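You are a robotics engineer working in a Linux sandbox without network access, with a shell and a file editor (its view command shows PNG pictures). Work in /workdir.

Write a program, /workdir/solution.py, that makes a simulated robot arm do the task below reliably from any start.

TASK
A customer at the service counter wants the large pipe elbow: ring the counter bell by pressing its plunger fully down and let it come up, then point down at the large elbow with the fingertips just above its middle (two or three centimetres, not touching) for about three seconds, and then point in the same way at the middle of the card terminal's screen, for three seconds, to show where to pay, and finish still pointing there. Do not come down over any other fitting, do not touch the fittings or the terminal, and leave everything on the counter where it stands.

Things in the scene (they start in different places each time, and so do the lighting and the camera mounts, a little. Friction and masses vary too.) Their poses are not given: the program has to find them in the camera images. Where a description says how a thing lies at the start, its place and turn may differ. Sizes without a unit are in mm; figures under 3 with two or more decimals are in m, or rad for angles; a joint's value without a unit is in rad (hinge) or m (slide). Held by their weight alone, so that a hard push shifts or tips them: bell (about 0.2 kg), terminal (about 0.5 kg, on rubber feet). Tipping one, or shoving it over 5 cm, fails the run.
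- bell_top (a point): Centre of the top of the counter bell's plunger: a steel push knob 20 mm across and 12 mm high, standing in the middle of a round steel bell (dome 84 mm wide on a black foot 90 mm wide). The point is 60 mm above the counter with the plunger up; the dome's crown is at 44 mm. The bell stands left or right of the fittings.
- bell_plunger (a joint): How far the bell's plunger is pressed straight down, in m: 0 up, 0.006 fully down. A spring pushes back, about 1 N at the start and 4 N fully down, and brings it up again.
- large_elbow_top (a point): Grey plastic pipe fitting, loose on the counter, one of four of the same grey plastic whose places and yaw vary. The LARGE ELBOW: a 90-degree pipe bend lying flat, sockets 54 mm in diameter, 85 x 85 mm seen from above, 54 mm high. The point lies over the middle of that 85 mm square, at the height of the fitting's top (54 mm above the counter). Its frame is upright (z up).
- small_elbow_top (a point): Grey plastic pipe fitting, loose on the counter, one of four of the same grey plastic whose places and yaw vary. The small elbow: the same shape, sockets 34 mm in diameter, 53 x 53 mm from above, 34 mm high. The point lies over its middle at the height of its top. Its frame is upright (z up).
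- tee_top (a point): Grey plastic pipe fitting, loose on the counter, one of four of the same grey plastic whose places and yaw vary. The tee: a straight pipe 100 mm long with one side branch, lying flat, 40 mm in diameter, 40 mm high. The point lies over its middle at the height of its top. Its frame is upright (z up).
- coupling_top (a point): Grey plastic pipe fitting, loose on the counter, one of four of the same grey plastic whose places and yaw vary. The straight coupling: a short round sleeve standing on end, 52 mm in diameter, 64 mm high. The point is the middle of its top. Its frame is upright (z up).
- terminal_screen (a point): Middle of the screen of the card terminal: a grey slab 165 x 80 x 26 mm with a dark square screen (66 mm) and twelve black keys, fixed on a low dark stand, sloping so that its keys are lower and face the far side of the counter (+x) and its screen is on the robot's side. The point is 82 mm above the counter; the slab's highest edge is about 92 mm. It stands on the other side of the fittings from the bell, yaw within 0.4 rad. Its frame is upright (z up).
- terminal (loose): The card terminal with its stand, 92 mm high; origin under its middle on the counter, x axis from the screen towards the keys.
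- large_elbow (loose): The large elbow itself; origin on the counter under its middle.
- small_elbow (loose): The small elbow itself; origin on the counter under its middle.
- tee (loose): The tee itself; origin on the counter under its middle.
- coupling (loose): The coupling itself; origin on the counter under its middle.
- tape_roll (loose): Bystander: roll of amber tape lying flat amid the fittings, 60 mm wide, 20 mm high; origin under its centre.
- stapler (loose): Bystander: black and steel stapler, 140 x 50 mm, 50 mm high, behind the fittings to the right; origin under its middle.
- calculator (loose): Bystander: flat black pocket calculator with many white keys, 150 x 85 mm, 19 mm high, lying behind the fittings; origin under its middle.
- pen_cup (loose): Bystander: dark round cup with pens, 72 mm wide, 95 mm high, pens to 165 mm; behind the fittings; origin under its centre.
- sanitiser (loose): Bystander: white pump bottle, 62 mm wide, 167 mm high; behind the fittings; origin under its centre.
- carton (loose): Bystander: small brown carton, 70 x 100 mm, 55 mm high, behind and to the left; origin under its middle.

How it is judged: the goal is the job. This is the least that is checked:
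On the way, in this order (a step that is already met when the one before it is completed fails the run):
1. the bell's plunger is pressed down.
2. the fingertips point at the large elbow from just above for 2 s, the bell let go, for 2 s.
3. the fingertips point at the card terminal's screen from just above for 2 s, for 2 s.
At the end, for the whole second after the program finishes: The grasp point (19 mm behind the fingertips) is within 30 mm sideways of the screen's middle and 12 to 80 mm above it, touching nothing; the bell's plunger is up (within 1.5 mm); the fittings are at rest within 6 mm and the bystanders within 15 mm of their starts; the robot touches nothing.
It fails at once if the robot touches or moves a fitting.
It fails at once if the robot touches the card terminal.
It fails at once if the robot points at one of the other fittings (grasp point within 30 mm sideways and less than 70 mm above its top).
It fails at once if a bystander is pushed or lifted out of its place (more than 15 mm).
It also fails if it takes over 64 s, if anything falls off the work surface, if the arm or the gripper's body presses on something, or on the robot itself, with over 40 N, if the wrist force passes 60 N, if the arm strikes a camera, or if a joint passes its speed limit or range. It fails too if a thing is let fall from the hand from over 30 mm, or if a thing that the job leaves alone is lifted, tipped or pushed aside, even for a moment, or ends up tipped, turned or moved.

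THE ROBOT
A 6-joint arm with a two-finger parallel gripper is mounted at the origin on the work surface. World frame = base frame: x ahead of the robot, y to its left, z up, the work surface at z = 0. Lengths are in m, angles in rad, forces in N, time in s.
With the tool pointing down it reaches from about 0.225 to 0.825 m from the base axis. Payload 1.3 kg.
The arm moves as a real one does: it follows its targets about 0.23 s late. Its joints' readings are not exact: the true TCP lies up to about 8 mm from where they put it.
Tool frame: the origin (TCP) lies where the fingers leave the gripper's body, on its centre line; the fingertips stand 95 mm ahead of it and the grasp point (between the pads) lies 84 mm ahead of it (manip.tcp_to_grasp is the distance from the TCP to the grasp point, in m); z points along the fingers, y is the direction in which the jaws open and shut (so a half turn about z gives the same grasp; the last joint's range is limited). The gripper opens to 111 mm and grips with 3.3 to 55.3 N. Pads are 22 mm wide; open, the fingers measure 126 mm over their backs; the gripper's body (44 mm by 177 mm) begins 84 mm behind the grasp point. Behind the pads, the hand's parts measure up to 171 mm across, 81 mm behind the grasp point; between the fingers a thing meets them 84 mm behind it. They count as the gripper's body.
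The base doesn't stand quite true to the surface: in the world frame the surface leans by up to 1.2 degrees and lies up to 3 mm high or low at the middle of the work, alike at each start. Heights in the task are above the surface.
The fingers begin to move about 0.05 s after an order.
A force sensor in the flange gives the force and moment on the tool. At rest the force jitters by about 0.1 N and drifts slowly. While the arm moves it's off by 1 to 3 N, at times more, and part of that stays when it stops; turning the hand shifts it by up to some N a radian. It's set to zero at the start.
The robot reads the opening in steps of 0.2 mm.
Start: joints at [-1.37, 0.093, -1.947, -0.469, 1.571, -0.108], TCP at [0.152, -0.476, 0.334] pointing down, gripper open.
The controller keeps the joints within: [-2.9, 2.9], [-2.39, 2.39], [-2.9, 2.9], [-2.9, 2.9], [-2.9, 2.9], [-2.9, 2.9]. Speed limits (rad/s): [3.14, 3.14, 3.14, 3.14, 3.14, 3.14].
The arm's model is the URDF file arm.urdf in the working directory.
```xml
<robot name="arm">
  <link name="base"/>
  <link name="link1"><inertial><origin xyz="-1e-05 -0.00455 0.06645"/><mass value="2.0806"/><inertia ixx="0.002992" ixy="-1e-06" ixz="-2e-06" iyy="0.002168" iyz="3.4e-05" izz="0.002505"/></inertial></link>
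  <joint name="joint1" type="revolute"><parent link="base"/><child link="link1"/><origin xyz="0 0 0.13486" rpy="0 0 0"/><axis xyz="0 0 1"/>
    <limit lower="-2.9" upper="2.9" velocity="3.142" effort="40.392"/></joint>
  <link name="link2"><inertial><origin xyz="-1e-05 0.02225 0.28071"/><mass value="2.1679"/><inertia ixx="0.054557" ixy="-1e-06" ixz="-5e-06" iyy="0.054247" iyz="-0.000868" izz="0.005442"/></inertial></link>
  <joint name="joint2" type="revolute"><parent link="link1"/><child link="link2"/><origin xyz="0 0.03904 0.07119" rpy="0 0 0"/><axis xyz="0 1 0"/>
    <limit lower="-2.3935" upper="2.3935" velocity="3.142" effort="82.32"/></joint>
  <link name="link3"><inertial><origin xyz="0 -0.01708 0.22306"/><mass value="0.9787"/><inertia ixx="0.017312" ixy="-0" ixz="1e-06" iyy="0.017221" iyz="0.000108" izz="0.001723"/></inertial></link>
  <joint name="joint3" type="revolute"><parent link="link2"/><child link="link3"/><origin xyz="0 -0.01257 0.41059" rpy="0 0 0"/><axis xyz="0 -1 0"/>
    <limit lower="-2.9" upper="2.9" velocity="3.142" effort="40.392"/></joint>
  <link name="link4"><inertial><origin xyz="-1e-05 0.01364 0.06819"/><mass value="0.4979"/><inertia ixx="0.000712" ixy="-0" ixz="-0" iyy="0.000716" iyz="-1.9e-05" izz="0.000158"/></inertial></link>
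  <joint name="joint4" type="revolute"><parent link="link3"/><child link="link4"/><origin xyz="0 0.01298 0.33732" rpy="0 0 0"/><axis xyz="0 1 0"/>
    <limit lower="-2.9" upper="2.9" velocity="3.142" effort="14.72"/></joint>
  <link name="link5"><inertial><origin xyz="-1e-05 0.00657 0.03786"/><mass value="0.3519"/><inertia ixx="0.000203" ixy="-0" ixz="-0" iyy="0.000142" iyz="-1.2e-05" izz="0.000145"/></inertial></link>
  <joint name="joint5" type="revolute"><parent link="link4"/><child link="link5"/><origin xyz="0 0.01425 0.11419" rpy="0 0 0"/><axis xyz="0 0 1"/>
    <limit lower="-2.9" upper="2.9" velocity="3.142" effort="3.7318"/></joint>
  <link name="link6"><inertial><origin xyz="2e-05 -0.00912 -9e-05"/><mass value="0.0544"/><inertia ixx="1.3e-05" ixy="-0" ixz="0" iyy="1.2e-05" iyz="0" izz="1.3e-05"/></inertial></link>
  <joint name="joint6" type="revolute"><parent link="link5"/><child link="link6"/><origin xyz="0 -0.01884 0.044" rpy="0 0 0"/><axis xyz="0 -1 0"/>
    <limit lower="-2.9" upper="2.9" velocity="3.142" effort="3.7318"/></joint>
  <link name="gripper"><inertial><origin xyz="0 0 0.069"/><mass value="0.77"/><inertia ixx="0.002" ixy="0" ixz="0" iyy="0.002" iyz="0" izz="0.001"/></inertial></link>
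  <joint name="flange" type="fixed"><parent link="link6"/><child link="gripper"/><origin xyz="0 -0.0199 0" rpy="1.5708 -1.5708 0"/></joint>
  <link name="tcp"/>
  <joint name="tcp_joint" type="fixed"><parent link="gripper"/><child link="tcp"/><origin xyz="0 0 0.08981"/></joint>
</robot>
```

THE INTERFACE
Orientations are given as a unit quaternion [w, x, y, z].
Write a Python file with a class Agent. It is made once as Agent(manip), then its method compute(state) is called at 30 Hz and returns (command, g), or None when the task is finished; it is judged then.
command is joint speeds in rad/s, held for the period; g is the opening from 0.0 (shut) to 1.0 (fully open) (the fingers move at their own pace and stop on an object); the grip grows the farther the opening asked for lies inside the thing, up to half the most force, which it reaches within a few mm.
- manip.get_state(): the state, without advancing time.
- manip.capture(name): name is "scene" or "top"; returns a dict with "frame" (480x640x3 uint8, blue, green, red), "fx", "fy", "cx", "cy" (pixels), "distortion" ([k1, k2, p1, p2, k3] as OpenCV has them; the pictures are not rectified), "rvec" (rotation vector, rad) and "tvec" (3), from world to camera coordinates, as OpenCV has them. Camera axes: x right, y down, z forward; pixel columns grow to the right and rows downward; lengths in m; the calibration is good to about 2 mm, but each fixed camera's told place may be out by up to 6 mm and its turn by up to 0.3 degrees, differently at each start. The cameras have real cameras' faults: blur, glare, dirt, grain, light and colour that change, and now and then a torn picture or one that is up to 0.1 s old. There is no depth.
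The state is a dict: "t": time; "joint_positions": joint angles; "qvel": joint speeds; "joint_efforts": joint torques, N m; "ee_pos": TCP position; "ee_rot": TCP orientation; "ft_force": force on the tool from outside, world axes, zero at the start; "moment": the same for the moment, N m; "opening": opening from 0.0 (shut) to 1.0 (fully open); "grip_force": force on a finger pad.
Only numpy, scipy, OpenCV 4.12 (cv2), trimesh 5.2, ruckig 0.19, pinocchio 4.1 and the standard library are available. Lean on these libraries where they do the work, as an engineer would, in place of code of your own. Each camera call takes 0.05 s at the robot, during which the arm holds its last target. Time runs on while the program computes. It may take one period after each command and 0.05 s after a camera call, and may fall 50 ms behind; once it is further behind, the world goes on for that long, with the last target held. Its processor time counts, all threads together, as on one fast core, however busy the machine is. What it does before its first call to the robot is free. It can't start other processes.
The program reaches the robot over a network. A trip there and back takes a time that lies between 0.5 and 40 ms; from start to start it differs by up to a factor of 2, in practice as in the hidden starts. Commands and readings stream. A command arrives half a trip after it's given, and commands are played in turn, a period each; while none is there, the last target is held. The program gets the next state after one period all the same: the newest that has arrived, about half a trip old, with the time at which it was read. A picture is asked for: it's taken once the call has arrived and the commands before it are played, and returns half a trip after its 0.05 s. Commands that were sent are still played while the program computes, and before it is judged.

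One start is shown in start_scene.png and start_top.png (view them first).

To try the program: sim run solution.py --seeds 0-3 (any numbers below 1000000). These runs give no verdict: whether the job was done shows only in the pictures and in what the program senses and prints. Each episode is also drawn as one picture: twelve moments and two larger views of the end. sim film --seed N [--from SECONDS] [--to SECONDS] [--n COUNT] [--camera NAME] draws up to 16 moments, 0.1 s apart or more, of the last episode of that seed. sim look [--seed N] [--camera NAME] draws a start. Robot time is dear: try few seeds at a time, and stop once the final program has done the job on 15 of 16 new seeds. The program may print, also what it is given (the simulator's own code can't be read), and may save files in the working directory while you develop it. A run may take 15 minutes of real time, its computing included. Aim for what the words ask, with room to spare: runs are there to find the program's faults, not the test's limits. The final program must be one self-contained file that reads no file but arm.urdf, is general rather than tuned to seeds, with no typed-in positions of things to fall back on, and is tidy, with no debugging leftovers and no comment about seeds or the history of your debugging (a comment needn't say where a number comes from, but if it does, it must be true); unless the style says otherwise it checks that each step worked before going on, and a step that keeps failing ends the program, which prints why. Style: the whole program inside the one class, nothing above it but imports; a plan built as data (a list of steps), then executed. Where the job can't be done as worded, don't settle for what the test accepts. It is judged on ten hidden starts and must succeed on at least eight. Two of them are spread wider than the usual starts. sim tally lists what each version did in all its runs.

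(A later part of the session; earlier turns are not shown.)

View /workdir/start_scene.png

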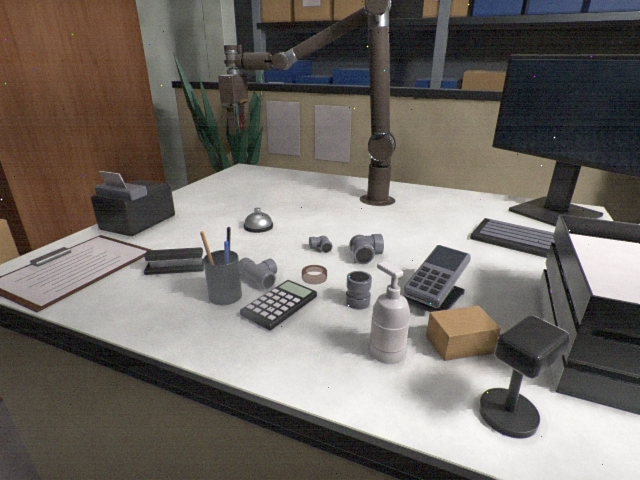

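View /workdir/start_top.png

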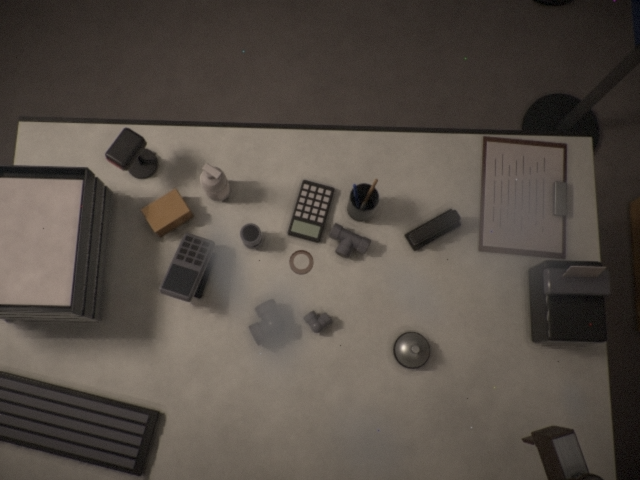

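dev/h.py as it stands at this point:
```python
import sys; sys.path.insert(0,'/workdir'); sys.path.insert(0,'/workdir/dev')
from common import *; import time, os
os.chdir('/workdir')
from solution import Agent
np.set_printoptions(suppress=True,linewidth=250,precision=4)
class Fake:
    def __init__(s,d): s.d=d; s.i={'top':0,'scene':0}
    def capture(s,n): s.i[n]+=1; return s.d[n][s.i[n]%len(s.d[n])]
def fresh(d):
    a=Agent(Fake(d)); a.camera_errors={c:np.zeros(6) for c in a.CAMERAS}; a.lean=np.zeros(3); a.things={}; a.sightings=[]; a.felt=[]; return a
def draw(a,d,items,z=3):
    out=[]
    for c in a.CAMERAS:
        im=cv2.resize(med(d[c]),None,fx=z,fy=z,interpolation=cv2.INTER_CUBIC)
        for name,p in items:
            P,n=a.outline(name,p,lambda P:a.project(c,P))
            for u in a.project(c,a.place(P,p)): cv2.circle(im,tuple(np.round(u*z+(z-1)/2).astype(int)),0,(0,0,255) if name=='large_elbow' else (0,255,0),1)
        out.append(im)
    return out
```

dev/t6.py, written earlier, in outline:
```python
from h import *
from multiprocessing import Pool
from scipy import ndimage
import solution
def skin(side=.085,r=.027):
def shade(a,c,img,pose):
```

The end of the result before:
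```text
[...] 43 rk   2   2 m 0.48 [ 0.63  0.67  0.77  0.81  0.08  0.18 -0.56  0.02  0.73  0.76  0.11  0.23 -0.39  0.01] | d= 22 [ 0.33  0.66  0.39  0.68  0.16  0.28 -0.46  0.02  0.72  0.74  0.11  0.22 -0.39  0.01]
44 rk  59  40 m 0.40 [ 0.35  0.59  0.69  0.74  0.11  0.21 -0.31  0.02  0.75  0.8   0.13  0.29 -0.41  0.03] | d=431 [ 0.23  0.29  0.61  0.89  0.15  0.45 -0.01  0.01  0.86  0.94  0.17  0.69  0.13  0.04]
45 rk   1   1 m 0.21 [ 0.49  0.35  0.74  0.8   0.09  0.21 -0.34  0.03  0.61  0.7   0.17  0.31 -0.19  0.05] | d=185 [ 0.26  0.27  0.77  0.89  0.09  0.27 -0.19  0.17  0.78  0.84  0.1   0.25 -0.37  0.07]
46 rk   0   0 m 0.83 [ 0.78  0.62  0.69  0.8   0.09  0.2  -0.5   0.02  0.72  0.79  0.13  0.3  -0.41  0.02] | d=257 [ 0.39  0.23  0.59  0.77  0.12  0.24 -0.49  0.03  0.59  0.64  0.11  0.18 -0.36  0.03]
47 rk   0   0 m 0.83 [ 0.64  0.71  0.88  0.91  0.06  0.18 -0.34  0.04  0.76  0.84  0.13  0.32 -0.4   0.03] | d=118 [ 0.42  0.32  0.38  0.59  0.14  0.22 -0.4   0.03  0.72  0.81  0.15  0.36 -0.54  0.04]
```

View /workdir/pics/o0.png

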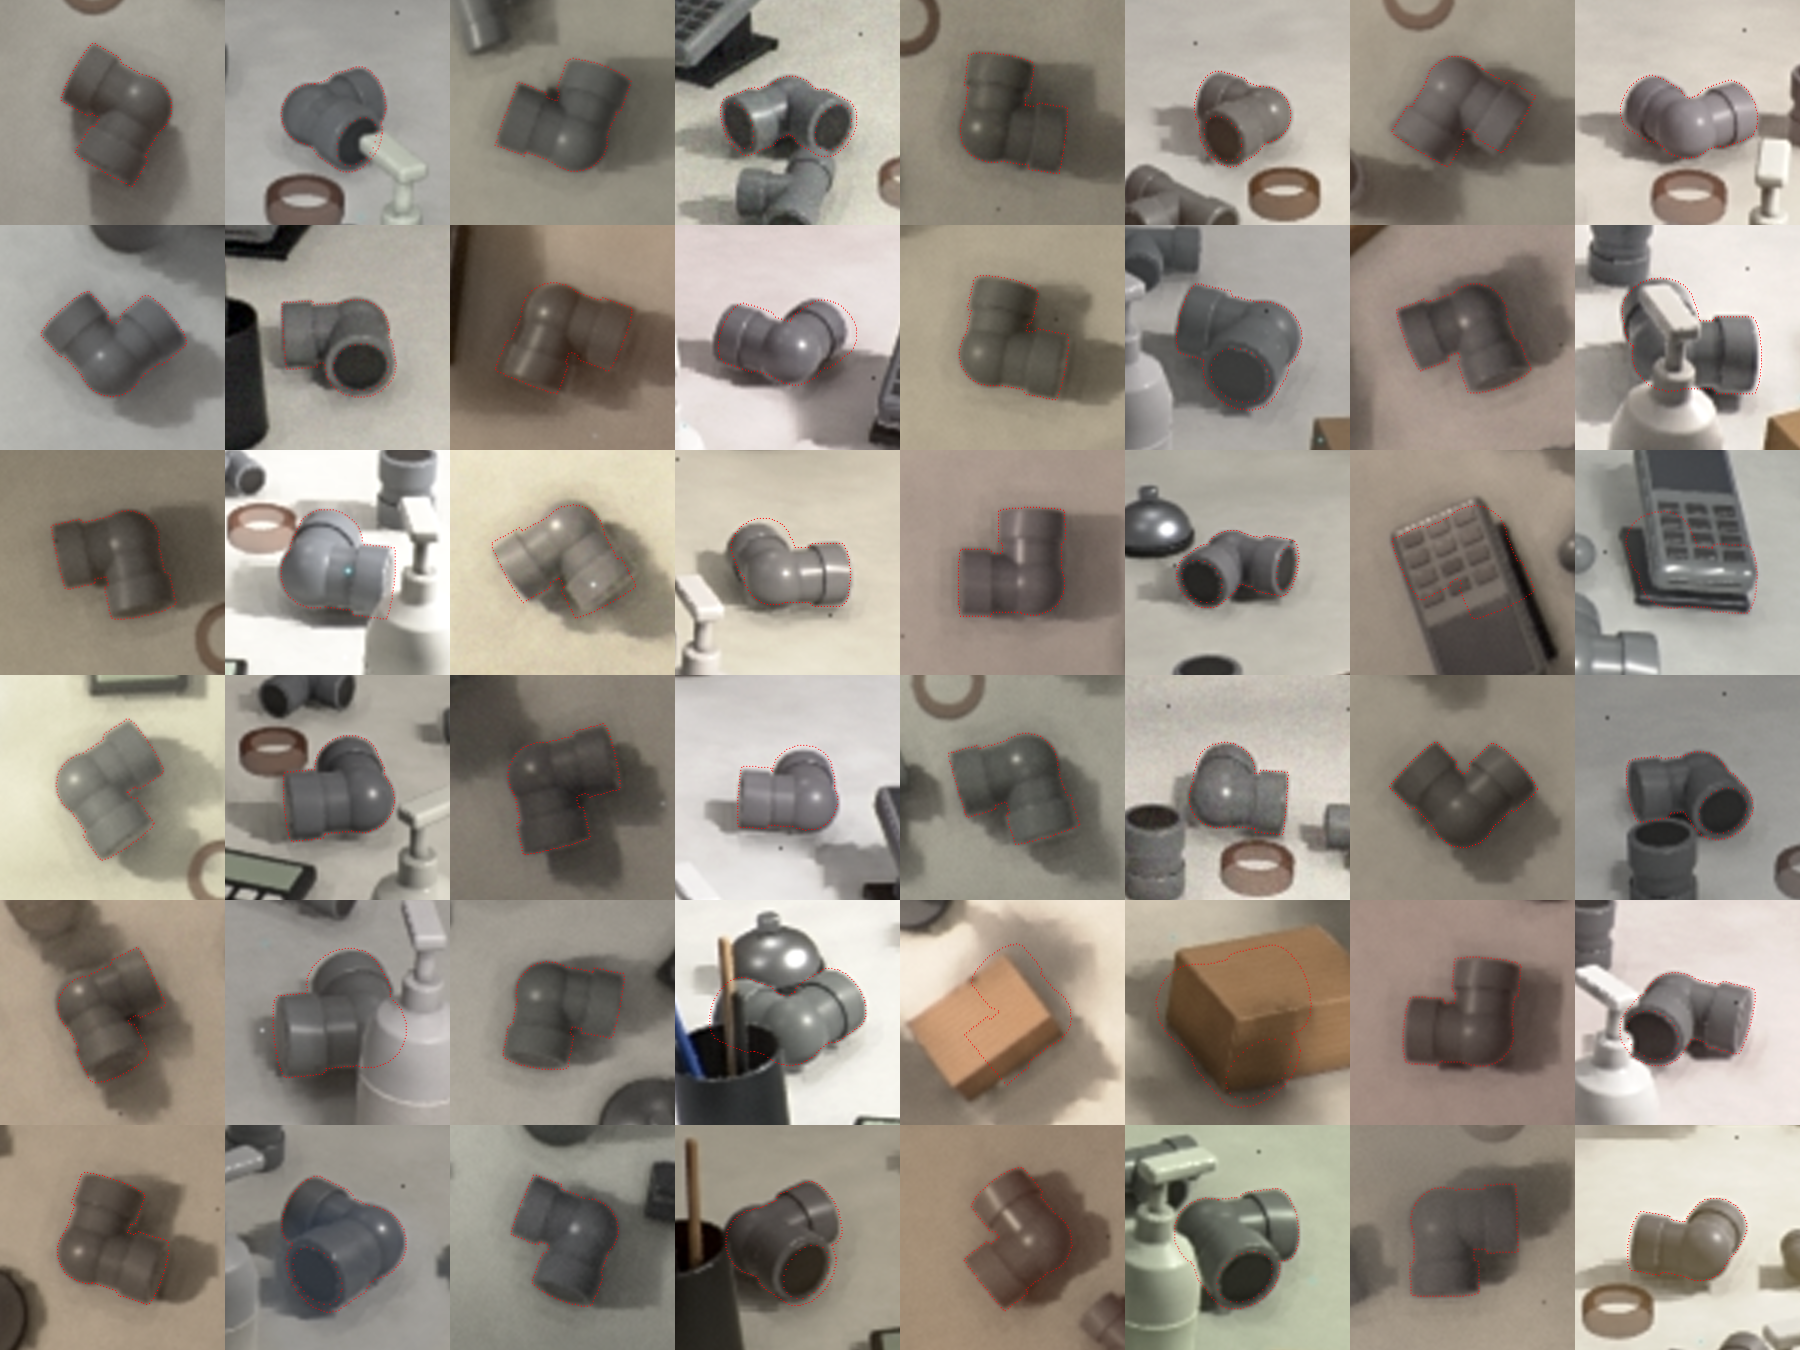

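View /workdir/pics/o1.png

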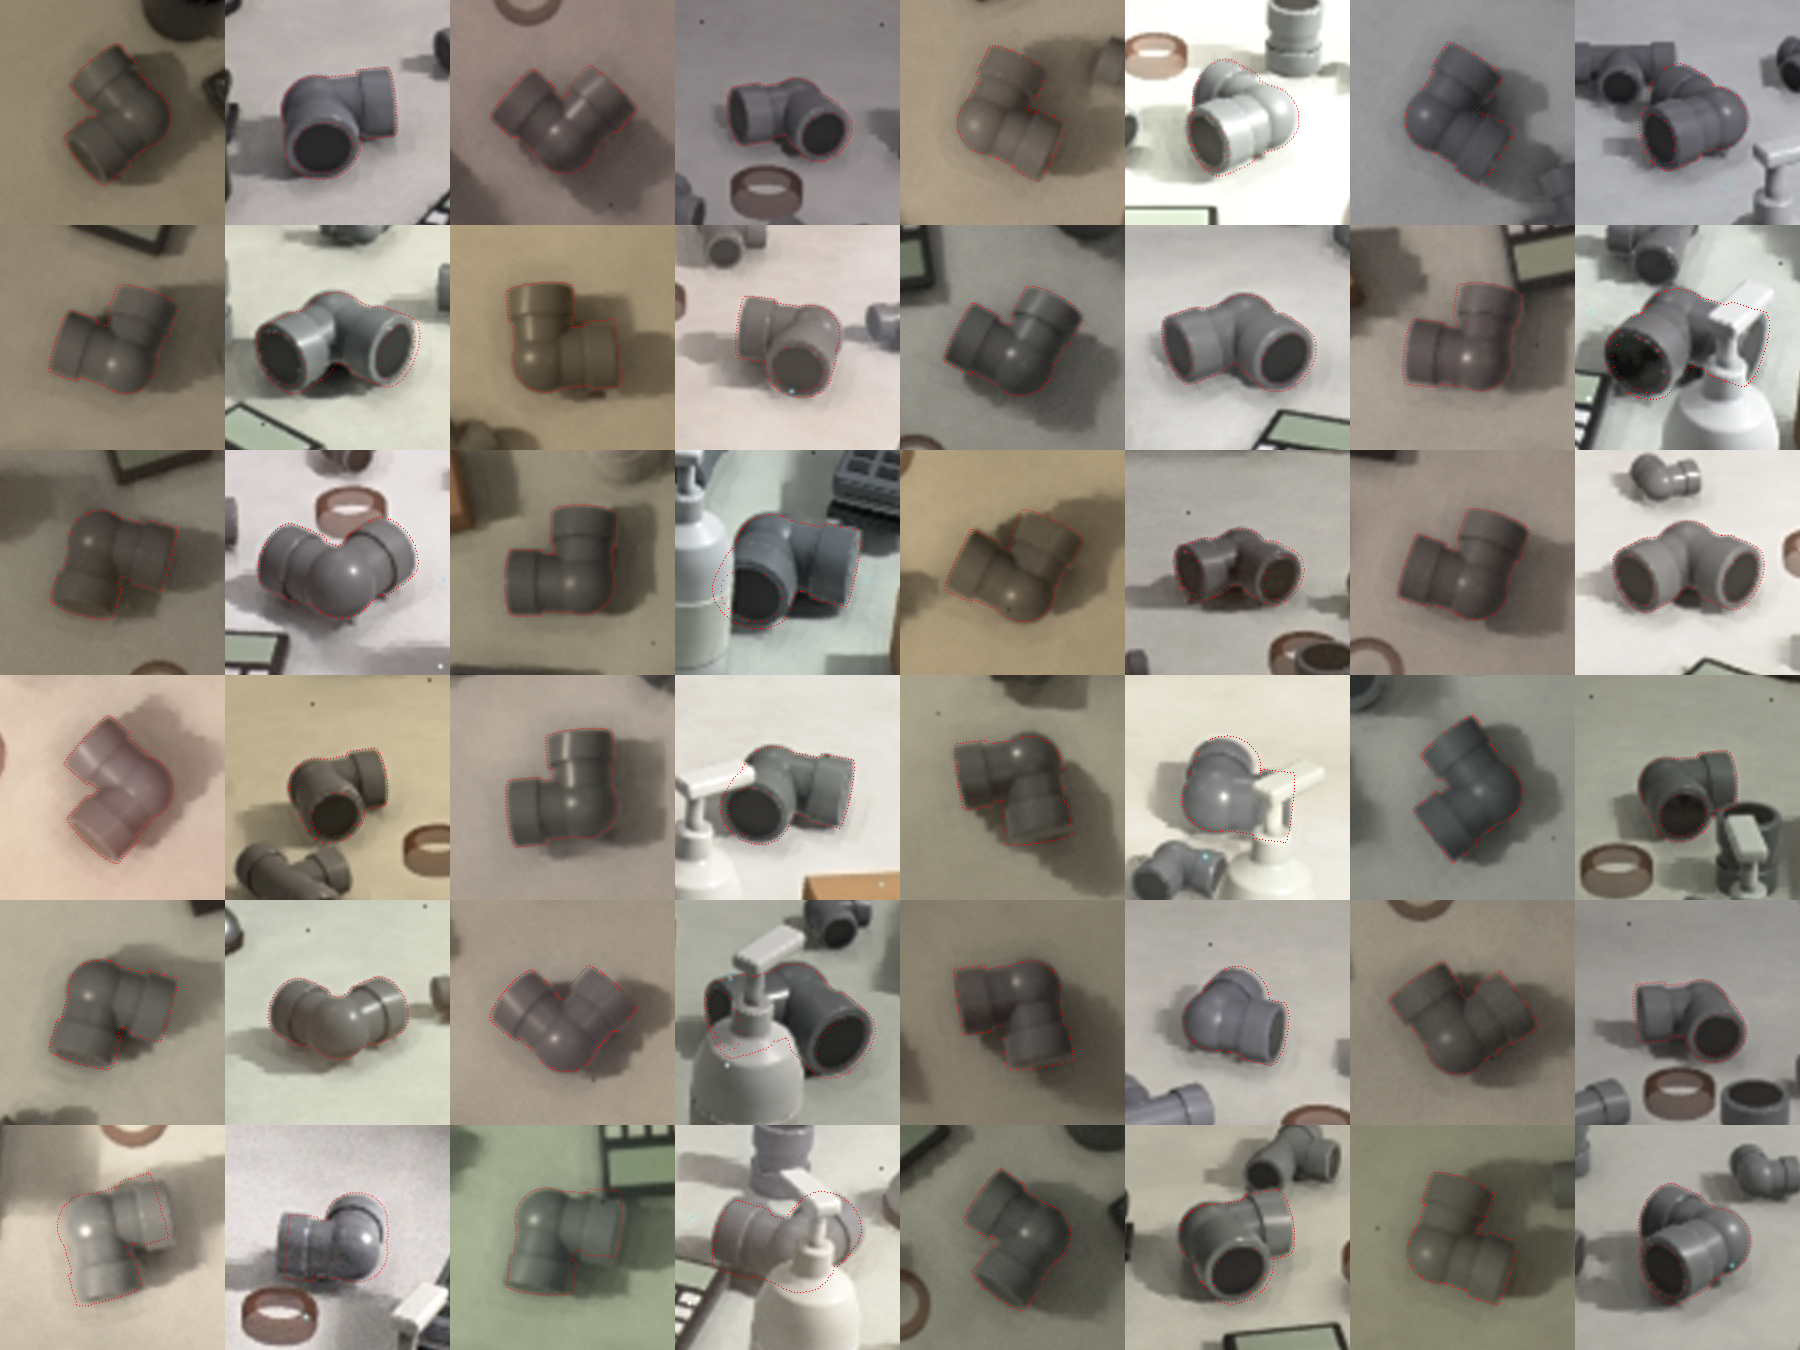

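```bash
cd /workdir/dev; cat > t8.py <<'E'
from h import *
from multiprocessing import Pool
from scipy import ndimage
C=.0025
def relief(yaw,side=.085,r=.027):
    g=np.arange(-24,25)*C; X,Y=np.meshgrid(g,g); c,s=np.cos(yaw),np.sin(yaw); h=r-side/2
    u=c*X+s*Y-h; v=-s*X+c*Y-h; L=side-r
    H=[(.96*r)**2-u*u-v*v]; Rr=[.96*r+0*u]; off=[(u,v)]; lip=0*u
    for k,(a,b) in enumerate(((u,v),(v,u))):
        rr=np.where(a>L-.9*r,r,.88*r); H.append(np.where((a>0)&(a<L-.002),rr*rr-b*b,-1)); Rr.append(rr); off.append((0*b,b) if k==0 else (b,0*b))
        lip+=np.exp(-((a-L+.9*r+.001)/.002)**2)
    k=np.argmax(H,0); pick=lambda A:np.take_along_axis(np.array(A),k[None],0)[0]
    nz=np.sqrt(np.maximum(pick(H),0))/pick(Rr); nu=pick([o[0] for o in off])/pick(Rr); nv=pick([o[1] for o in off])/pick(Rr)
    return nz>.4,X,Y,nu,nv,nz,lip
def dense(img,yaws,mode):
    out=[]
    for yaw in yaws:
        m,X,Y,nu,nv,nz,lip=relief(yaw); null=[X*0+1,X,Y]+([X*X,X*Y,Y*Y] if mode&1 else []); B=null+[nu,nv,nz]+([nu*nu,nu*nv,nu*nz,nv*nz] if mode&2 else [])
        Q=np.linalg.qr(np.array([b[m] for b in B]).T)[0]; E=[]
        for q in Q.T:
            T=np.zeros(m.shape,np.float32); T[m]=q; E.append(cv2.filter2D(img,-1,T)**2)
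        tot=cv2.filter2D(img*img,-1,m.astype(np.float32))-sum(E[:len(null)])
        out.append(sum(E[len(null):])/(tot+m.sum()*.03**2))
    return np.array(out)
D=pickle.load(open('dev/cands.pkl','rb'))
def one(i):
    Cn,th,err=D[i]; d=load(i); a=fresh(d); a.look(5); a.camera_errors=err
    sc=Cn[:,6]+Cn[:,7]+.5*Cn[:,9]+.3*Cn[:,15]-3*np.maximum(Cn[:,10]-.12,0)-3*np.maximum(-1.0-Cn[:,12],0); gt=Cn[sc.argmax(),2:6]
    if i==11: gt=np.array([.615,.21,0,0])
    xs,ys=np.arange(.26,.8,C),np.arange(-.38,.38,C); X,Y=np.meshgrid(xs,ys)
    g=np.log(med(d['top']).astype(np.float32).mean(2)+5); img=a.sample(g-g.mean(),a.project('top',np.dstack([X,Y,X*0+.045])))
    o='%2d'%i
    for mode in (0,1,3):
        S=dense(img,a.shapes['large_elbow']['yaws'],mode); b=S.max(0); near=np.hypot(X-gt[0],Y-gt[1])<.015; k=np.unravel_index(b.argmax(),b.shape)
        o+=' | %.2f %.2f  d(%4d,%4d)'%(b[near].max(),b[~near].max(),1000*(X[k]-gt[0]),1000*(Y[k]-gt[1]))
    return o
print('\n'.join(Pool(4).map(one,range(48))))
E
time OMP_NUM_THREADS=1 python t8.py
```

```text
 0 | 0.81 0.82  d( 241,-360) | 0.66 0.71  d(  11, -45) | 0.72 0.82  d( 196,-295)
 1 | 0.69 0.83  d( 174, 416) | 0.64 0.74  d( 227, 374) | 0.67 0.87  d( 144, 424)
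 2 | 0.79 0.82  d( 168, 374) | 0.61 0.77  d( 288, 194) | 0.65 0.87  d( 161,-270)
 3 | 0.85 0.85  d( 212,-121) | 0.75 0.77  d( 207,-369) | 0.79 0.85  d( 165,-329)
 4 | 0.65 0.85  d( 153, 485) | 0.58 0.74  d(  53, 155) | 0.64 0.86  d(  28,-189)
 5 | 0.67 0.83  d( 206, 228) | 0.57 0.73  d( 221,-471) | 0.69 0.84  d(   6,-196)
 6 | 0.79 0.83  d( -95, 183) | 0.67 0.75  d( 139,-369) | 0.70 0.86  d( -87,-491)
 7 | 0.61 0.85  d( 173, 178) | 0.57 0.75  d(-111, -51) | 0.67 0.83  d( 155,-433)
 8 | 0.70 0.83  d( 202,-290) | 0.64 0.75  d(  65,-282) | 0.71 0.84  d(  15,-367)
 9 | 0.77 0.84  d( 358, 227) | 0.60 0.77  d(  28, -47) | 0.73 0.84  d( 248, -37)
10 | 0.61 0.83  d(  43, 255) | 0.58 0.73  d( 276, 110) | 0.69 0.86  d( 201,-122)
11 | 0.73 0.86  d(  30,-112) | 0.61 0.76  d(-152,-287) | 0.71 0.84  d(-167,-262)
12 | 0.74 0.82  d(  78, 329) | 0.47 0.73  d(  80,-225) | 0.53 0.83  d(  50,-125)
13 | 0.68 0.87  d( 127,  93) | 0.53 0.74  d( 300,-209) | 0.61 0.85  d( 282,-469)
14 | 0.72 0.84  d( 120, 352) | 0.62 0.74  d( 270,-297) | 0.69 0.83  d( 167,   0)
15 | 0.65 0.87  d( 214, 238) | 0.52 0.79  d( 104, 430) | 0.65 0.86  d( 154,  68)
16 | 0.76 0.82  d(  17,-445) | 0.64 0.79  d(-147,-268) | 0.68 0.81  d(-155,-268)
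17 | 0.71 0.89  d(-131, 520) | 0.59 0.78  d(-256,  82) | 0.68 0.84  d(-211,  82)
18 | 0.73 0.82  d( -84,-668) | 0.42 0.75  d(-299,-186) | 0.64 0.83  d(-226,-366)
19 | 0.58 0.90  d(  55, 195) | 0.50 0.77  d( 235, 135) | 0.64 0.85  d( -91, -99)
20 | 0.73 0.87  d(  19, 182) | 0.50 0.77  d(  79,-437) | 0.60 0.85  d( 109,-279)
21 | 0.59 0.86  d(-246, 490) | 0.62 0.75  d(  83, -19) | 0.63 0.85  d(  -4, 370)
22 | 0.60 0.86  d(   7, 170) | 0.51 0.73  d( -47,-292) | 0.60 0.85  d( -55, -29)
23 | 0.71 0.84  d(  -9, 212) | 0.57 0.76  d( 258,-227) | 0.67 0.85  d( 258, -92)
24 | 0.74 0.89  d( -95, 527) | 0.65 0.76  d(  -8, 367) | 0.68 0.87  d( -18,-162)
25 | 0.65 0.86  d(  76, 408) | 0.55 0.75  d(   3, 121) | 0.64 0.83  d( 191,-286)
26 | 0.75 0.84  d( 136, 349) | 0.59 0.75  d( 159,-330) | 0.64 0.86  d(  74, 274)
27 | 0.78 0.89  d(  26, 370) | 0.66 0.79  d( 179,-227) | 0.71 0.86  d( 144, 237)
28 | 0.73 0.82  d(-207, 195) | 0.64 0.74  d(  72, 285) | 0.67 0.82  d(-100,   0)
29 | 0.77 0.85  d( 271,  95) | 0.62 0.74  d( 183,-116) | 0.70 0.84  d( 121,-411)
30 | 0.61 0.88  d(  18, 243) | 0.54 0.75  d(   8, 183) | 0.64 0.87  d(  -1, 476)
31 | 0.67 0.84  d(  25, 119) | 0.55 0.74  d(   5,-417) | 0.59 0.85  d(   0, 119)
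32 | 0.69 0.84  d( -74, 358) | 0.59 0.74  d( -16,-236) | 0.66 0.85  d(  -4,-339)
33 | 0.72 0.88  d(-140, 161) | 0.63 0.74  d( -30, -70) | 0.65 0.84  d( -10,-568)
34 | 0.68 0.86  d( 344, 447) | 0.56 0.75  d( 264,-290) | 0.61 0.84  d( 196, 177)
35 | 0.68 0.85  d(  82, 301) | 0.59 0.74  d(  85, 209) | 0.65 0.85  d(-139,-268)
36 | 0.60 0.88  d(  61, 521) | 0.57 0.78  d( 168, -78) | 0.66 0.85  d(  98, 236)
37 | 0.56 0.85  d(  26, 181) | 0.50 0.74  d(  16,-241) | 0.64 0.83  d(   9,-246)
38 | 0.70 0.85  d( 216, 297) | 0.54 0.76  d( -33,-204) | 0.70 0.84  d( 166, -57)
39 | 0.57 0.86  d( 254, 276) | 0.51 0.74  d( 332,-100) | 0.64 0.86  d( 237, 264)
40 | 0.72 0.83  d(  14, 519) | 0.63 0.79  d(-192, 362) | 0.68 0.84  d(  84, 299)
41 | 0.63 0.82  d(  35, 154) | 0.55 0.74  d( -54, -45) | 0.63 0.85  d(   8, 164)
42 | 0.72 0.86  d( 207, 308) | 0.62 0.75  d( 210, 221) | 0.75 0.84  d(  30,-153)
43 | 0.74 0.90  d(  15, 427) | 0.65 0.76  d(  55, 372) | 0.66 0.85  d( 278,  97)
44 | 0.80 0.83  d( 293, 115) | 0.64 0.80  d( -11, 195) | 0.72 0.87  d( 318, 180)
45 | 0.81 0.84  d(  18,  98) | 0.66 0.76  d(-113, -11) | 0.73 0.83  d( 176, -26)
46 | 0.57 0.85  d( 148,-205) | 0.57 0.75  d(  26, 204) | 0.61 0.84  d(  18, 204)
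47 | 0.79 0.81  d( 211,  69) | 0.67 0.77  d(  71, 289) | 0.69 0.84  d(  78,-393)

real	1m2.624s
user	3m56.444s
sys	0m2.027s
```

```bash
cd /workdir/dev; cat > t9.py <<'E'
from h import *
from multiprocessing import Pool
from scipy import ndimage
from t6 import SP,SN
r=.027; hub=np.array([-.0155,-.0155,r]); 
an=np.arange(0,2*np.pi,.12); LP=[];LN=[];LT=[]
for k in(0,1):
    ax=np.eye(3)[k]; o=np.eye(3)[1-k]; n=np.outer(np.cos(an),o)+np.outer(np.sin(an),[0,0,1]); LP.append(hub+(.058-.9*r)*ax+.96*r*n); LN.append(n); LT.append(np.cross(n,ax))
LP,LN,LT=map(np.vstack,(LP,LN,LT))
D=pickle.load(open('dev/cands.pkl','rb'))
def unit(v): return v/(np.linalg.norm(v,axis=-1,keepdims=True)+1e-9)
def templ(a,c,pose):
    pr=lambda P:a.project(c,P); l=a.lenses[c]; s=unit(-cv2.Rodrigues(l['rvec'])[0].T@l['tvec']-pose[:3]); rot=[0,0,0,pose[3]]
    P,n=a.outline('large_elbow',pose,pr); T={'o':(a.place(P,pose),n)}
    k=a.place(LN,rot)@s>.3; W=a.place(LP[k],pose); t=unit(pr(a.place(LP[k]+1e-3*LT[k],pose))-pr(W)); T['l']=(W,t[:,::-1]*[1,-1])
    N=a.place(SN,rot); W=a.place(SP,pose); f=N@s; k=(f>.45)&(f<.9)&(N[:,2]>-.1); k[::2]=False; T['f']=(W[k],unit(pr(W[k])-pr(W[k]+1e-3*N[k])))
    k=f>.5; k[::2]=False; T['g']=(W[k],W[k,:2]*0)
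    return T
def one(i):
    Cn,th,err=D[i]; d=load(i); a=fresh(d); a.look(5); a.camera_errors=err
    a.lean=np.array([0,0,0.]); 
    for name in('bell','terminal','coupling'):
        b=a.identify(name,3,4)[0]; a.things[name]=b['pose']; a.sightings+=[(c,name,b[c][1],None) for c in a.CAMERAS if c=='top' or b[c][0]>.5]
    a.adjust()
    xs,ys=np.arange(.32,.75,.003),np.arange(-.3,.3,.003); yaws=a.shapes['large_elbow']['yaws']; X,Y=np.meshgrid(xs,ys); G=np.dstack([X,Y,a.lean[0]+a.lean[1]*(X-.5)+a.lean[2]*Y])
    F=np.zeros((2,5,36,*X.shape),np.float16)
    for ci,c in enumerate(a.CAMERAS):
        img=np.log(cv2.GaussianBlur(med(d[c]).astype(np.float32),(0,0),.9)+5); rel=img-np.median(a.sample(img,a.project(c,G)).reshape(-1,3),0); g=rel.mean(2)
        fill=np.clip((-.1-g)/.15,0,1)*np.clip((g+1.1)/.2,0,1)*np.clip((.35-np.abs(rel[...,2]-rel[...,0]))/.15,0,1)
        gr=np.dstack([cv2.Scharr(g,-1,1,0),cv2.Scharr(g,-1,0,1)])/32; gr/=np.sqrt((gr*gr).sum(2,keepdims=True)+.015**2)
        E=a.edges[c]; m=np.linalg.norm(E,axis=2)+1e-9; dirs=np.float32([[np.cos(t),np.sin(t)] for t in np.arange(24)*np.pi/12]); cross=cv2.getStructuringElement(cv2.MORPH_CROSS,(3,3))
        Mp=np.array([cv2.GaussianBlur(cv2.dilate(m*np.maximum(E@n/m,0)**6,cross),(3,3),.6) for n in dirs]); Ma=np.maximum(Mp,np.roll(Mp,12,0)); Mf=np.array([gr@n for n in dirs])
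        for i0 in range(0,len(ys),25):
          for j0 in range(0,len(xs),36):
            g0=G[i0:i0+25,j0:j0+36]; ctr=g0.mean((0,1)); uv=a.project(c,g0+[0,0,r]); u0=a.project(c,ctr+[0,0,r])
            for k,yaw in enumerate(yaws):
                T=templ(a,c,np.r_[ctr,yaw])
                for fi,(kind,M) in enumerate((('o',Mp),('o',Ma),('l',Ma),('f',Mf),('g',fill[None]))):
                    W,n=T[kind]; b=np.round(np.arctan2(n[:,1],n[:,0])/(np.pi/12)).astype(int)%24; p=np.round(uv[...,None,:]+(a.project(c,W)-u0)).astype(int)
                    F[ci,fi,k,i0:i0+25,j0:j0+36]=M[b,p[...,1],p[...,0]].mean(-1)
    np.save(f'/tmp/F{i}.npy',F); return a.things
if __name__=='__main__': pickle.dump(Pool(4).map(one,range(48)),open('dev/th.pkl','wb'))
E
time OMP_NUM_THREADS=1 python t9.py
cat > t10.py <<'E'
from h import *
from scipy import ndimage,optimize
D=pickle.load(open('dev/cands.pkl','rb')); TH=pickle.load(open('dev/th.pkl','rb'))
xs,ys=np.arange(.32,.75,.003),np.arange(-.3,.3,.003); X,Y=np.meshgrid(xs,ys); S=[]
for i in range(48):
    F=np.load(f'/tmp/F{i}.npy').astype(np.float32).reshape(10,36,*X.shape); t=TH[i]['terminal']; tc=t[:2]+.04*np.array([np.cos(t[3]),np.sin(t[3])])
    ok=(np.hypot(X-tc[0],Y-tc[1])>.075)&(np.hypot(X-TH[i]['bell'][0],Y-TH[i]['bell'][1])>.07)
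    s=np.tensordot([.5,.5,.5,.5,.5,.5,.5,.3,.2,.3],F,1)*ok; k=np.unravel_index(s.argmax(),s.shape); far=np.hypot(X-X[k[1:]],Y-Y[k[1:]])>.012
    Cn=D[i][0]; sc=Cn[:,6]+Cn[:,7]+.5*Cn[:,9]+.3*Cn[:,15]-3*np.maximum(Cn[:,10]-.12,0)-3*np.maximum(-1.0-Cn[:,12],0); gt=Cn[sc.argmax(),2:6]
    s2=s*far; k2=np.unravel_index(s2.argmax(),s.shape)
    print(i,'%.3f %.3f'%(X[k[1:]],Y[k[1:]]),'dprev %3d m %.2f'%(1000*np.hypot(X[k[1:]]-gt[0],Y[k[1:]]-gt[1]),s[k]-s2.max()),F[(slice(None),)+k].round(2),F[(slice(None),)+k2].round(2))
    Ff=F[:,:,far&ok].reshape(10,-1); idx=np.unique(np.concatenate([np.argsort(-w@Ff)[:1500] for w in [np.ones(10),np.r_[np.ones(5),np.zeros(5)],np.r_[np.zeros(5),np.ones(5)],[1,1,0,0,0]*2*np.ones(10),[0,1,1,0,1]*2*np.ones(10),[0,0,1,1,1]*2*np.ones(10)]]))
    S.append((F[(slice(None),)+k],Ff[:,idx]))
for keep in (np.ones(10),np.r_[np.ones(5),np.zeros(5)],np.array([1,1,1,0,1]*2),np.array([1,1,0,1,1]*2),np.array([1,1,1,1,0]*2),np.array([1,1,0,0,1]*2),np.array([1,1,1,0,0]*2)):
    mg=lambda w:np.array([w@p-(w@n).max() for p,n in S]); nz=lambda w:np.abs(w*keep)/np.abs(w*keep).sum()
    w=nz(optimize.minimize(lambda w:np.exp(-30*mg(nz(w))).mean(),np.ones(10),method='Powell',options=dict(maxfev=1500)).x); print(w.round(2),np.sort(mg(w))[[0,1,2,5,24]])
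E
python t10.py
```

```text
0 0.482 0.042 dprev   1 m 0.84 [0.67 0.7  0.45 0.1  0.97 0.77 0.77 0.43 0.09 0.99] [ 0.28  0.32  0.53  0.15  0.99  0.38  0.42  0.26 -0.03  0.74]
1 0.524 -0.141 dprev   1 m 0.81 [0.78 0.8  0.5  0.16 0.99 0.71 0.79 0.4  0.23 0.76] [0.37 0.42 0.32 0.05 0.91 0.47 0.61 0.41 0.18 0.68]
2 0.470 -0.078 dprev   2 m 0.75 [ 0.68  0.69  0.44  0.22  0.96  0.87  0.87  0.37 -0.05  0.92] [ 0.4   0.48  0.5   0.11  0.98  0.4   0.44  0.32 -0.03  0.82]
3 0.473 0.009 dprev   4 m 0.66 [0.48 0.66 0.26 0.31 0.93 0.7  0.73 0.52 0.04 0.82] [ 0.34  0.36  0.45  0.3   0.93  0.29  0.41  0.24 -0.17  0.69]
4 0.644 -0.171 dprev   3 m 0.54 [ 0.63  0.63  0.45 -0.    0.96  0.56  0.6   0.37  0.06  0.96] [ 0.34  0.37  0.52  0.14  0.99  0.28  0.37  0.14 -0.02  0.8 ]
5 0.449 0.144 dprev   5 m 0.28 [ 0.35  0.59  0.33  0.35  0.92  0.51  0.6   0.56 -0.18  0.89] [ 0.46  0.55  0.51  0.14  0.96  0.27  0.49  0.22 -0.16  0.76]
6 0.575 0.177 dprev   2 m 0.41 [ 0.61  0.67  0.4   0.05  0.94  0.65  0.66  0.36 -0.2   0.96] [ 0.49  0.53  0.34  0.18  0.97  0.35  0.38  0.28 -0.28  0.98]
7 0.614 0.195 dprev   1 m 0.51 [ 0.8   0.8   0.34 -0.03  0.96  0.63  0.7   0.27 -0.26  0.69] [0.45 0.55 0.37 0.35 0.62 0.31 0.38 0.2  0.37 0.6 ]
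8 0.596 0.066 dprev   1 m 0.70 [ 0.81  0.83  0.43  0.2   0.96  0.49  0.67  0.66 -0.16  0.92] [0.41 0.44 0.35 0.15 0.9  0.26 0.37 0.73 0.08 0.86]
9 0.407 0.150 dprev   2 m 0.61 [0.49 0.63 0.33 0.26 0.93 0.73 0.76 0.44 0.09 0.84] [ 0.25  0.43  0.09 -0.02  0.78  0.65  0.66  0.44  0.25  0.86]
10 0.440 -0.171 dprev   2 m 0.71 [0.74 0.74 0.38 0.27 0.96 0.63 0.66 0.5  0.11 0.92] [ 0.34  0.42  0.27  0.16  0.84  0.58  0.61  0.26 -0.09  0.86]
11 0.617 0.210 dprev 165 m 0.43 [0.31 0.59 0.31 0.26 0.84 0.62 0.68 0.42 0.26 0.82] [ 0.27  0.3   0.42 -0.08  0.99  0.27  0.42  0.55  0.21  0.99]
12 0.581 -0.012 dprev   0 m 0.58 [ 0.67  0.71  0.24 -0.04  0.99  0.81  0.82  0.36  0.08  0.98] [ 0.36  0.42  0.38  0.11  0.98  0.44  0.51  0.33 -0.06  0.83]
13 0.383 0.204 dprev   0 m 0.29 [0.54 0.63 0.23 0.18 0.96 0.7  0.71 0.27 0.16 0.99] [0.34 0.4  0.12 0.05 0.86 0.79 0.79 0.27 0.21 1.  ]
14 0.479 -0.030 dprev   2 m 0.64 [0.58 0.65 0.44 0.17 0.98 0.82 0.82 0.43 0.28 0.96] [0.31 0.39 0.26 0.2  0.79 0.62 0.63 0.49 0.09 0.97]
15 0.518 -0.099 dprev   3 m 0.70 [0.65 0.65 0.43 0.11 0.94 0.69 0.77 0.35 0.24 0.96] [ 0.45  0.51  0.33  0.03  0.95  0.39  0.45  0.34 -0.18  0.83]
16 0.695 0.156 dprev   2 m 0.58 [0.5  0.63 0.45 0.31 0.96 0.4  0.48 0.59 0.05 0.83] [0.24 0.31 0.34 0.07 0.88 0.33 0.48 0.44 0.   0.87]
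17 0.665 -0.147 dprev   1 m 0.55 [ 0.7   0.72  0.5   0.19  0.96  0.3   0.45  0.71 -0.02  0.7 ] [ 0.48  0.51  0.23 -0.2   0.86  0.44  0.5   0.32 -0.02  0.94]
18 0.407 0.207 dprev 337 m 0.35 [0.29 0.66 0.28 0.17 0.95 0.54 0.71 0.51 0.37 0.98] [0.15 0.34 0.29 0.43 0.93 0.37 0.43 0.55 0.15 0.96]
19 0.509 0.177 dprev   0 m 0.54 [ 0.7   0.7   0.34  0.11  0.96  0.66  0.7   0.46 -0.06  0.86] [0.47 0.53 0.35 0.03 0.97 0.44 0.48 0.31 0.09 0.61]
20 0.623 0.192 dprev   0 m 0.49 [0.66 0.67 0.32 0.01 0.96 0.68 0.68 0.22 0.01 0.92] [0.35 0.41 0.44 0.09 0.91 0.36 0.42 0.28 0.01 0.86]
21 0.695 -0.132 dprev   1 m 0.46 [ 0.81  0.81  0.35 -0.02  0.98  0.56  0.64  0.29 -0.11  0.73] [ 0.41  0.5   0.39  0.16  0.98  0.35  0.47  0.32 -0.13  0.6 ]
22 0.578 0.207 dprev   2 m 0.74 [ 0.67  0.69  0.43  0.36  0.87  0.72  0.74  0.38 -0.11  0.86] [ 0.35  0.39  0.53  0.25  0.88  0.31  0.37  0.41 -0.17  0.73]
23 0.443 0.000 dprev   1 m 0.46 [ 0.58  0.63  0.33 -0.03  0.99  0.67  0.67  0.51 -0.36  0.79] [ 0.32  0.38  0.29 -0.36  0.95  0.66  0.68  0.49 -0.32  0.78]
24 0.692 -0.150 dprev   1 m 0.83 [ 0.81  0.81  0.31  0.32  0.99  0.76  0.77  0.44 -0.11  0.97] [ 0.32  0.37  0.37  0.15  0.98  0.44  0.49  0.6  -0.03  0.74]
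25 0.446 -0.036 dprev   0 m 0.73 [ 0.78  0.78  0.32 -0.03  0.89  0.63  0.67  0.39  0.16  0.98] [0.27 0.3  0.25 0.06 0.72 0.55 0.56 0.25 0.06 0.96]
26 0.599 0.027 dprev   1 m 0.43 [0.63 0.69 0.25 0.03 0.94 0.66 0.68 0.29 0.13 0.59] [0.59 0.59 0.24 0.29 0.72 0.3  0.48 0.26 0.22 0.22]
27 0.518 0.006 dprev   1 m 0.84 [0.67 0.72 0.38 0.07 0.95 0.74 0.76 0.31 0.16 0.96] [ 0.32  0.36  0.4  -0.15  0.91  0.37  0.44  0.31  0.19  0.88]
28 0.653 0.003 dprev   0 m 0.52 [0.7  0.72 0.43 0.11 0.94 0.41 0.45 0.25 0.09 0.77] [ 0.34  0.4   0.41  0.    0.89  0.38  0.45  0.29 -0.03  0.53]
29 0.521 0.033 dprev   1 m 0.70 [ 0.61  0.67  0.36  0.27  0.93  0.76  0.77  0.42 -0.19  0.99] [0.64 0.64 0.18 0.34 0.76 0.29 0.4  0.3  0.14 0.44]
30 0.653 -0.105 dprev   1 m 0.75 [0.81 0.81 0.5  0.07 0.9  0.63 0.64 0.47 0.16 0.99] [0.42 0.43 0.56 0.18 0.82 0.41 0.47 0.24 0.1  0.59]
31 0.644 0.171 dprev   0 m 0.46 [ 0.74  0.75  0.4  -0.01  0.95  0.37  0.45  0.42  0.12  0.7 ] [ 0.4   0.56  0.54  0.12  0.66  0.28  0.38  0.42 -0.17  0.56]
32 0.665 0.018 dprev   1 m 0.53 [ 0.61  0.66  0.25  0.19  0.98  0.5   0.53  0.71 -0.09  0.77] [0.36 0.38 0.38 0.22 0.95 0.28 0.39 0.23 0.05 0.7 ]
33 0.641 0.210 dprev   2 m 0.44 [0.8  0.8  0.34 0.08 0.98 0.33 0.51 0.35 0.04 0.85] [0.6  0.62 0.37 0.07 0.97 0.22 0.35 0.24 0.03 0.58]
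34 0.434 -0.072 dprev   1 m 0.59 [0.67 0.72 0.45 0.08 0.93 0.54 0.61 0.33 0.02 0.77] [ 0.27  0.34  0.46  0.09  0.8   0.45  0.55  0.3  -0.06  0.61]
35 0.611 -0.045 dprev   1 m 0.84 [0.85 0.85 0.49 0.05 0.94 0.71 0.76 0.52 0.31 0.9 ] [ 0.49  0.53  0.36 -0.08  0.95  0.48  0.56  0.38  0.12  0.68]
36 0.521 -0.147 dprev   1 m 0.80 [ 0.7   0.7   0.33  0.3   0.99  0.83  0.84  0.38 -0.28  0.86] [0.64 0.66 0.2  0.29 0.8  0.27 0.35 0.1  0.1  0.71]
37 0.518 0.198 dprev   2 m 0.53 [ 0.75  0.75  0.45 -0.01  0.91  0.64  0.66  0.42  0.09  0.93] [0.48 0.53 0.49 0.28 0.76 0.41 0.49 0.29 0.04 0.46]
38 0.524 0.078 dprev   2 m 0.37 [0.6  0.68 0.38 0.06 0.95 0.63 0.67 0.4  0.34 0.7 ] [0.26 0.34 0.4  0.15 0.78 0.52 0.57 0.65 0.1  0.93]
39 0.434 0.003 dprev   1 m 0.59 [ 0.73  0.73  0.36  0.22  0.98  0.68  0.68  0.38 -0.31  0.83] [ 0.41  0.43  0.48  0.03  0.97  0.45  0.53  0.43 -0.15  0.5 ]
40 0.563 -0.144 dprev   2 m 0.32 [ 0.64  0.69  0.46  0.31  0.99  0.64  0.65  0.52 -0.15  0.88] [0.53 0.62 0.43 0.29 0.75 0.47 0.6  0.49 0.15 0.76]
41 0.644 0.147 dprev   3 m 0.49 [ 0.58  0.62  0.39  0.06  0.94  0.49  0.55  0.23 -0.3   0.7 ] [ 0.38  0.39  0.25  0.05  0.77  0.33  0.42  0.38 -0.16  0.54]
42 0.494 -0.078 dprev   1 m 0.53 [0.62 0.69 0.38 0.22 0.95 0.71 0.73 0.47 0.07 0.94] [0.34 0.44 0.22 0.14 0.81 0.67 0.67 0.29 0.13 0.99]
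43 0.431 -0.048 dprev   2 m 0.56 [ 0.56  0.58  0.54  0.33  0.97  0.51  0.55  0.4  -0.15  0.81] [ 0.4   0.45  0.44  0.21  0.98  0.18  0.31  0.27 -0.09  0.78]
44 0.470 0.051 dprev   6 m 0.48 [ 0.46  0.63  0.37  0.26  0.84  0.67  0.72  0.55 -0.39  0.77] [ 0.31  0.37  0.6   0.33  0.92  0.17  0.38  0.29 -0.35  0.84]
45 0.587 0.159 dprev   4 m 0.18 [ 0.49  0.69  0.39  0.28  0.85  0.42  0.5   0.57 -0.14  0.45] [ 0.42  0.54  0.45  0.35  0.93  0.27  0.36  0.26 -0.08  0.59]
46 0.641 -0.096 dprev   2 m 0.42 [ 0.7   0.7   0.29 -0.08  0.98  0.57  0.62  0.41  0.13  0.74] [ 0.31  0.41  0.6   0.27  0.92  0.26  0.34  0.44 -0.04  0.6 ]
47 0.587 0.060 dprev   0 m 0.66 [0.69 0.7  0.29 0.13 0.96 0.77 0.79 0.24 0.08 0.79] [0.3  0.33 0.56 0.19 0.73 0.4  0.43 0.38 0.07 0.75]
[0.01 0.49 0.   0.04 0.09 0.3  0.   0.07 0.   0.  ] [0.0975 0.1014 0.1026 0.1141 0.1668]
[0.   0.58 0.03 0.09 0.29 0.   0.   0.   0.   0.  ] [0.0171 0.0361 0.0397 0.0584 0.1079]
[0.   0.55 0.02 0.   0.06 0.3  0.01 0.07 0.   0.  ] [0.0849 0.0994 0.1049 0.1145 0.1739]
[0.   0.5  0.   0.05 0.12 0.33 0.   0.   0.   0.  ] [0.0898 0.0901 0.0914 0.1205 0.1767]
[0.   0.53 0.04 0.01 0.   0.33 0.   0.08 0.   0.  ] [0.0948 0.0953 0.097  0.1138 0.1756]
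[0.   0.57 0.   0.   0.07 0.36 0.   0.   0.   0.  ] [0.0771 0.0831 0.0886 0.1145 0.1786]
[0.   0.55 0.04 0.   0.   0.31 0.02 0.08 0.   0.  ] [0.0899 0.0954 0.0956 0.1119 0.1777]

real	10m41.588s
user	37m55.824s
sys	0m7.924s
```

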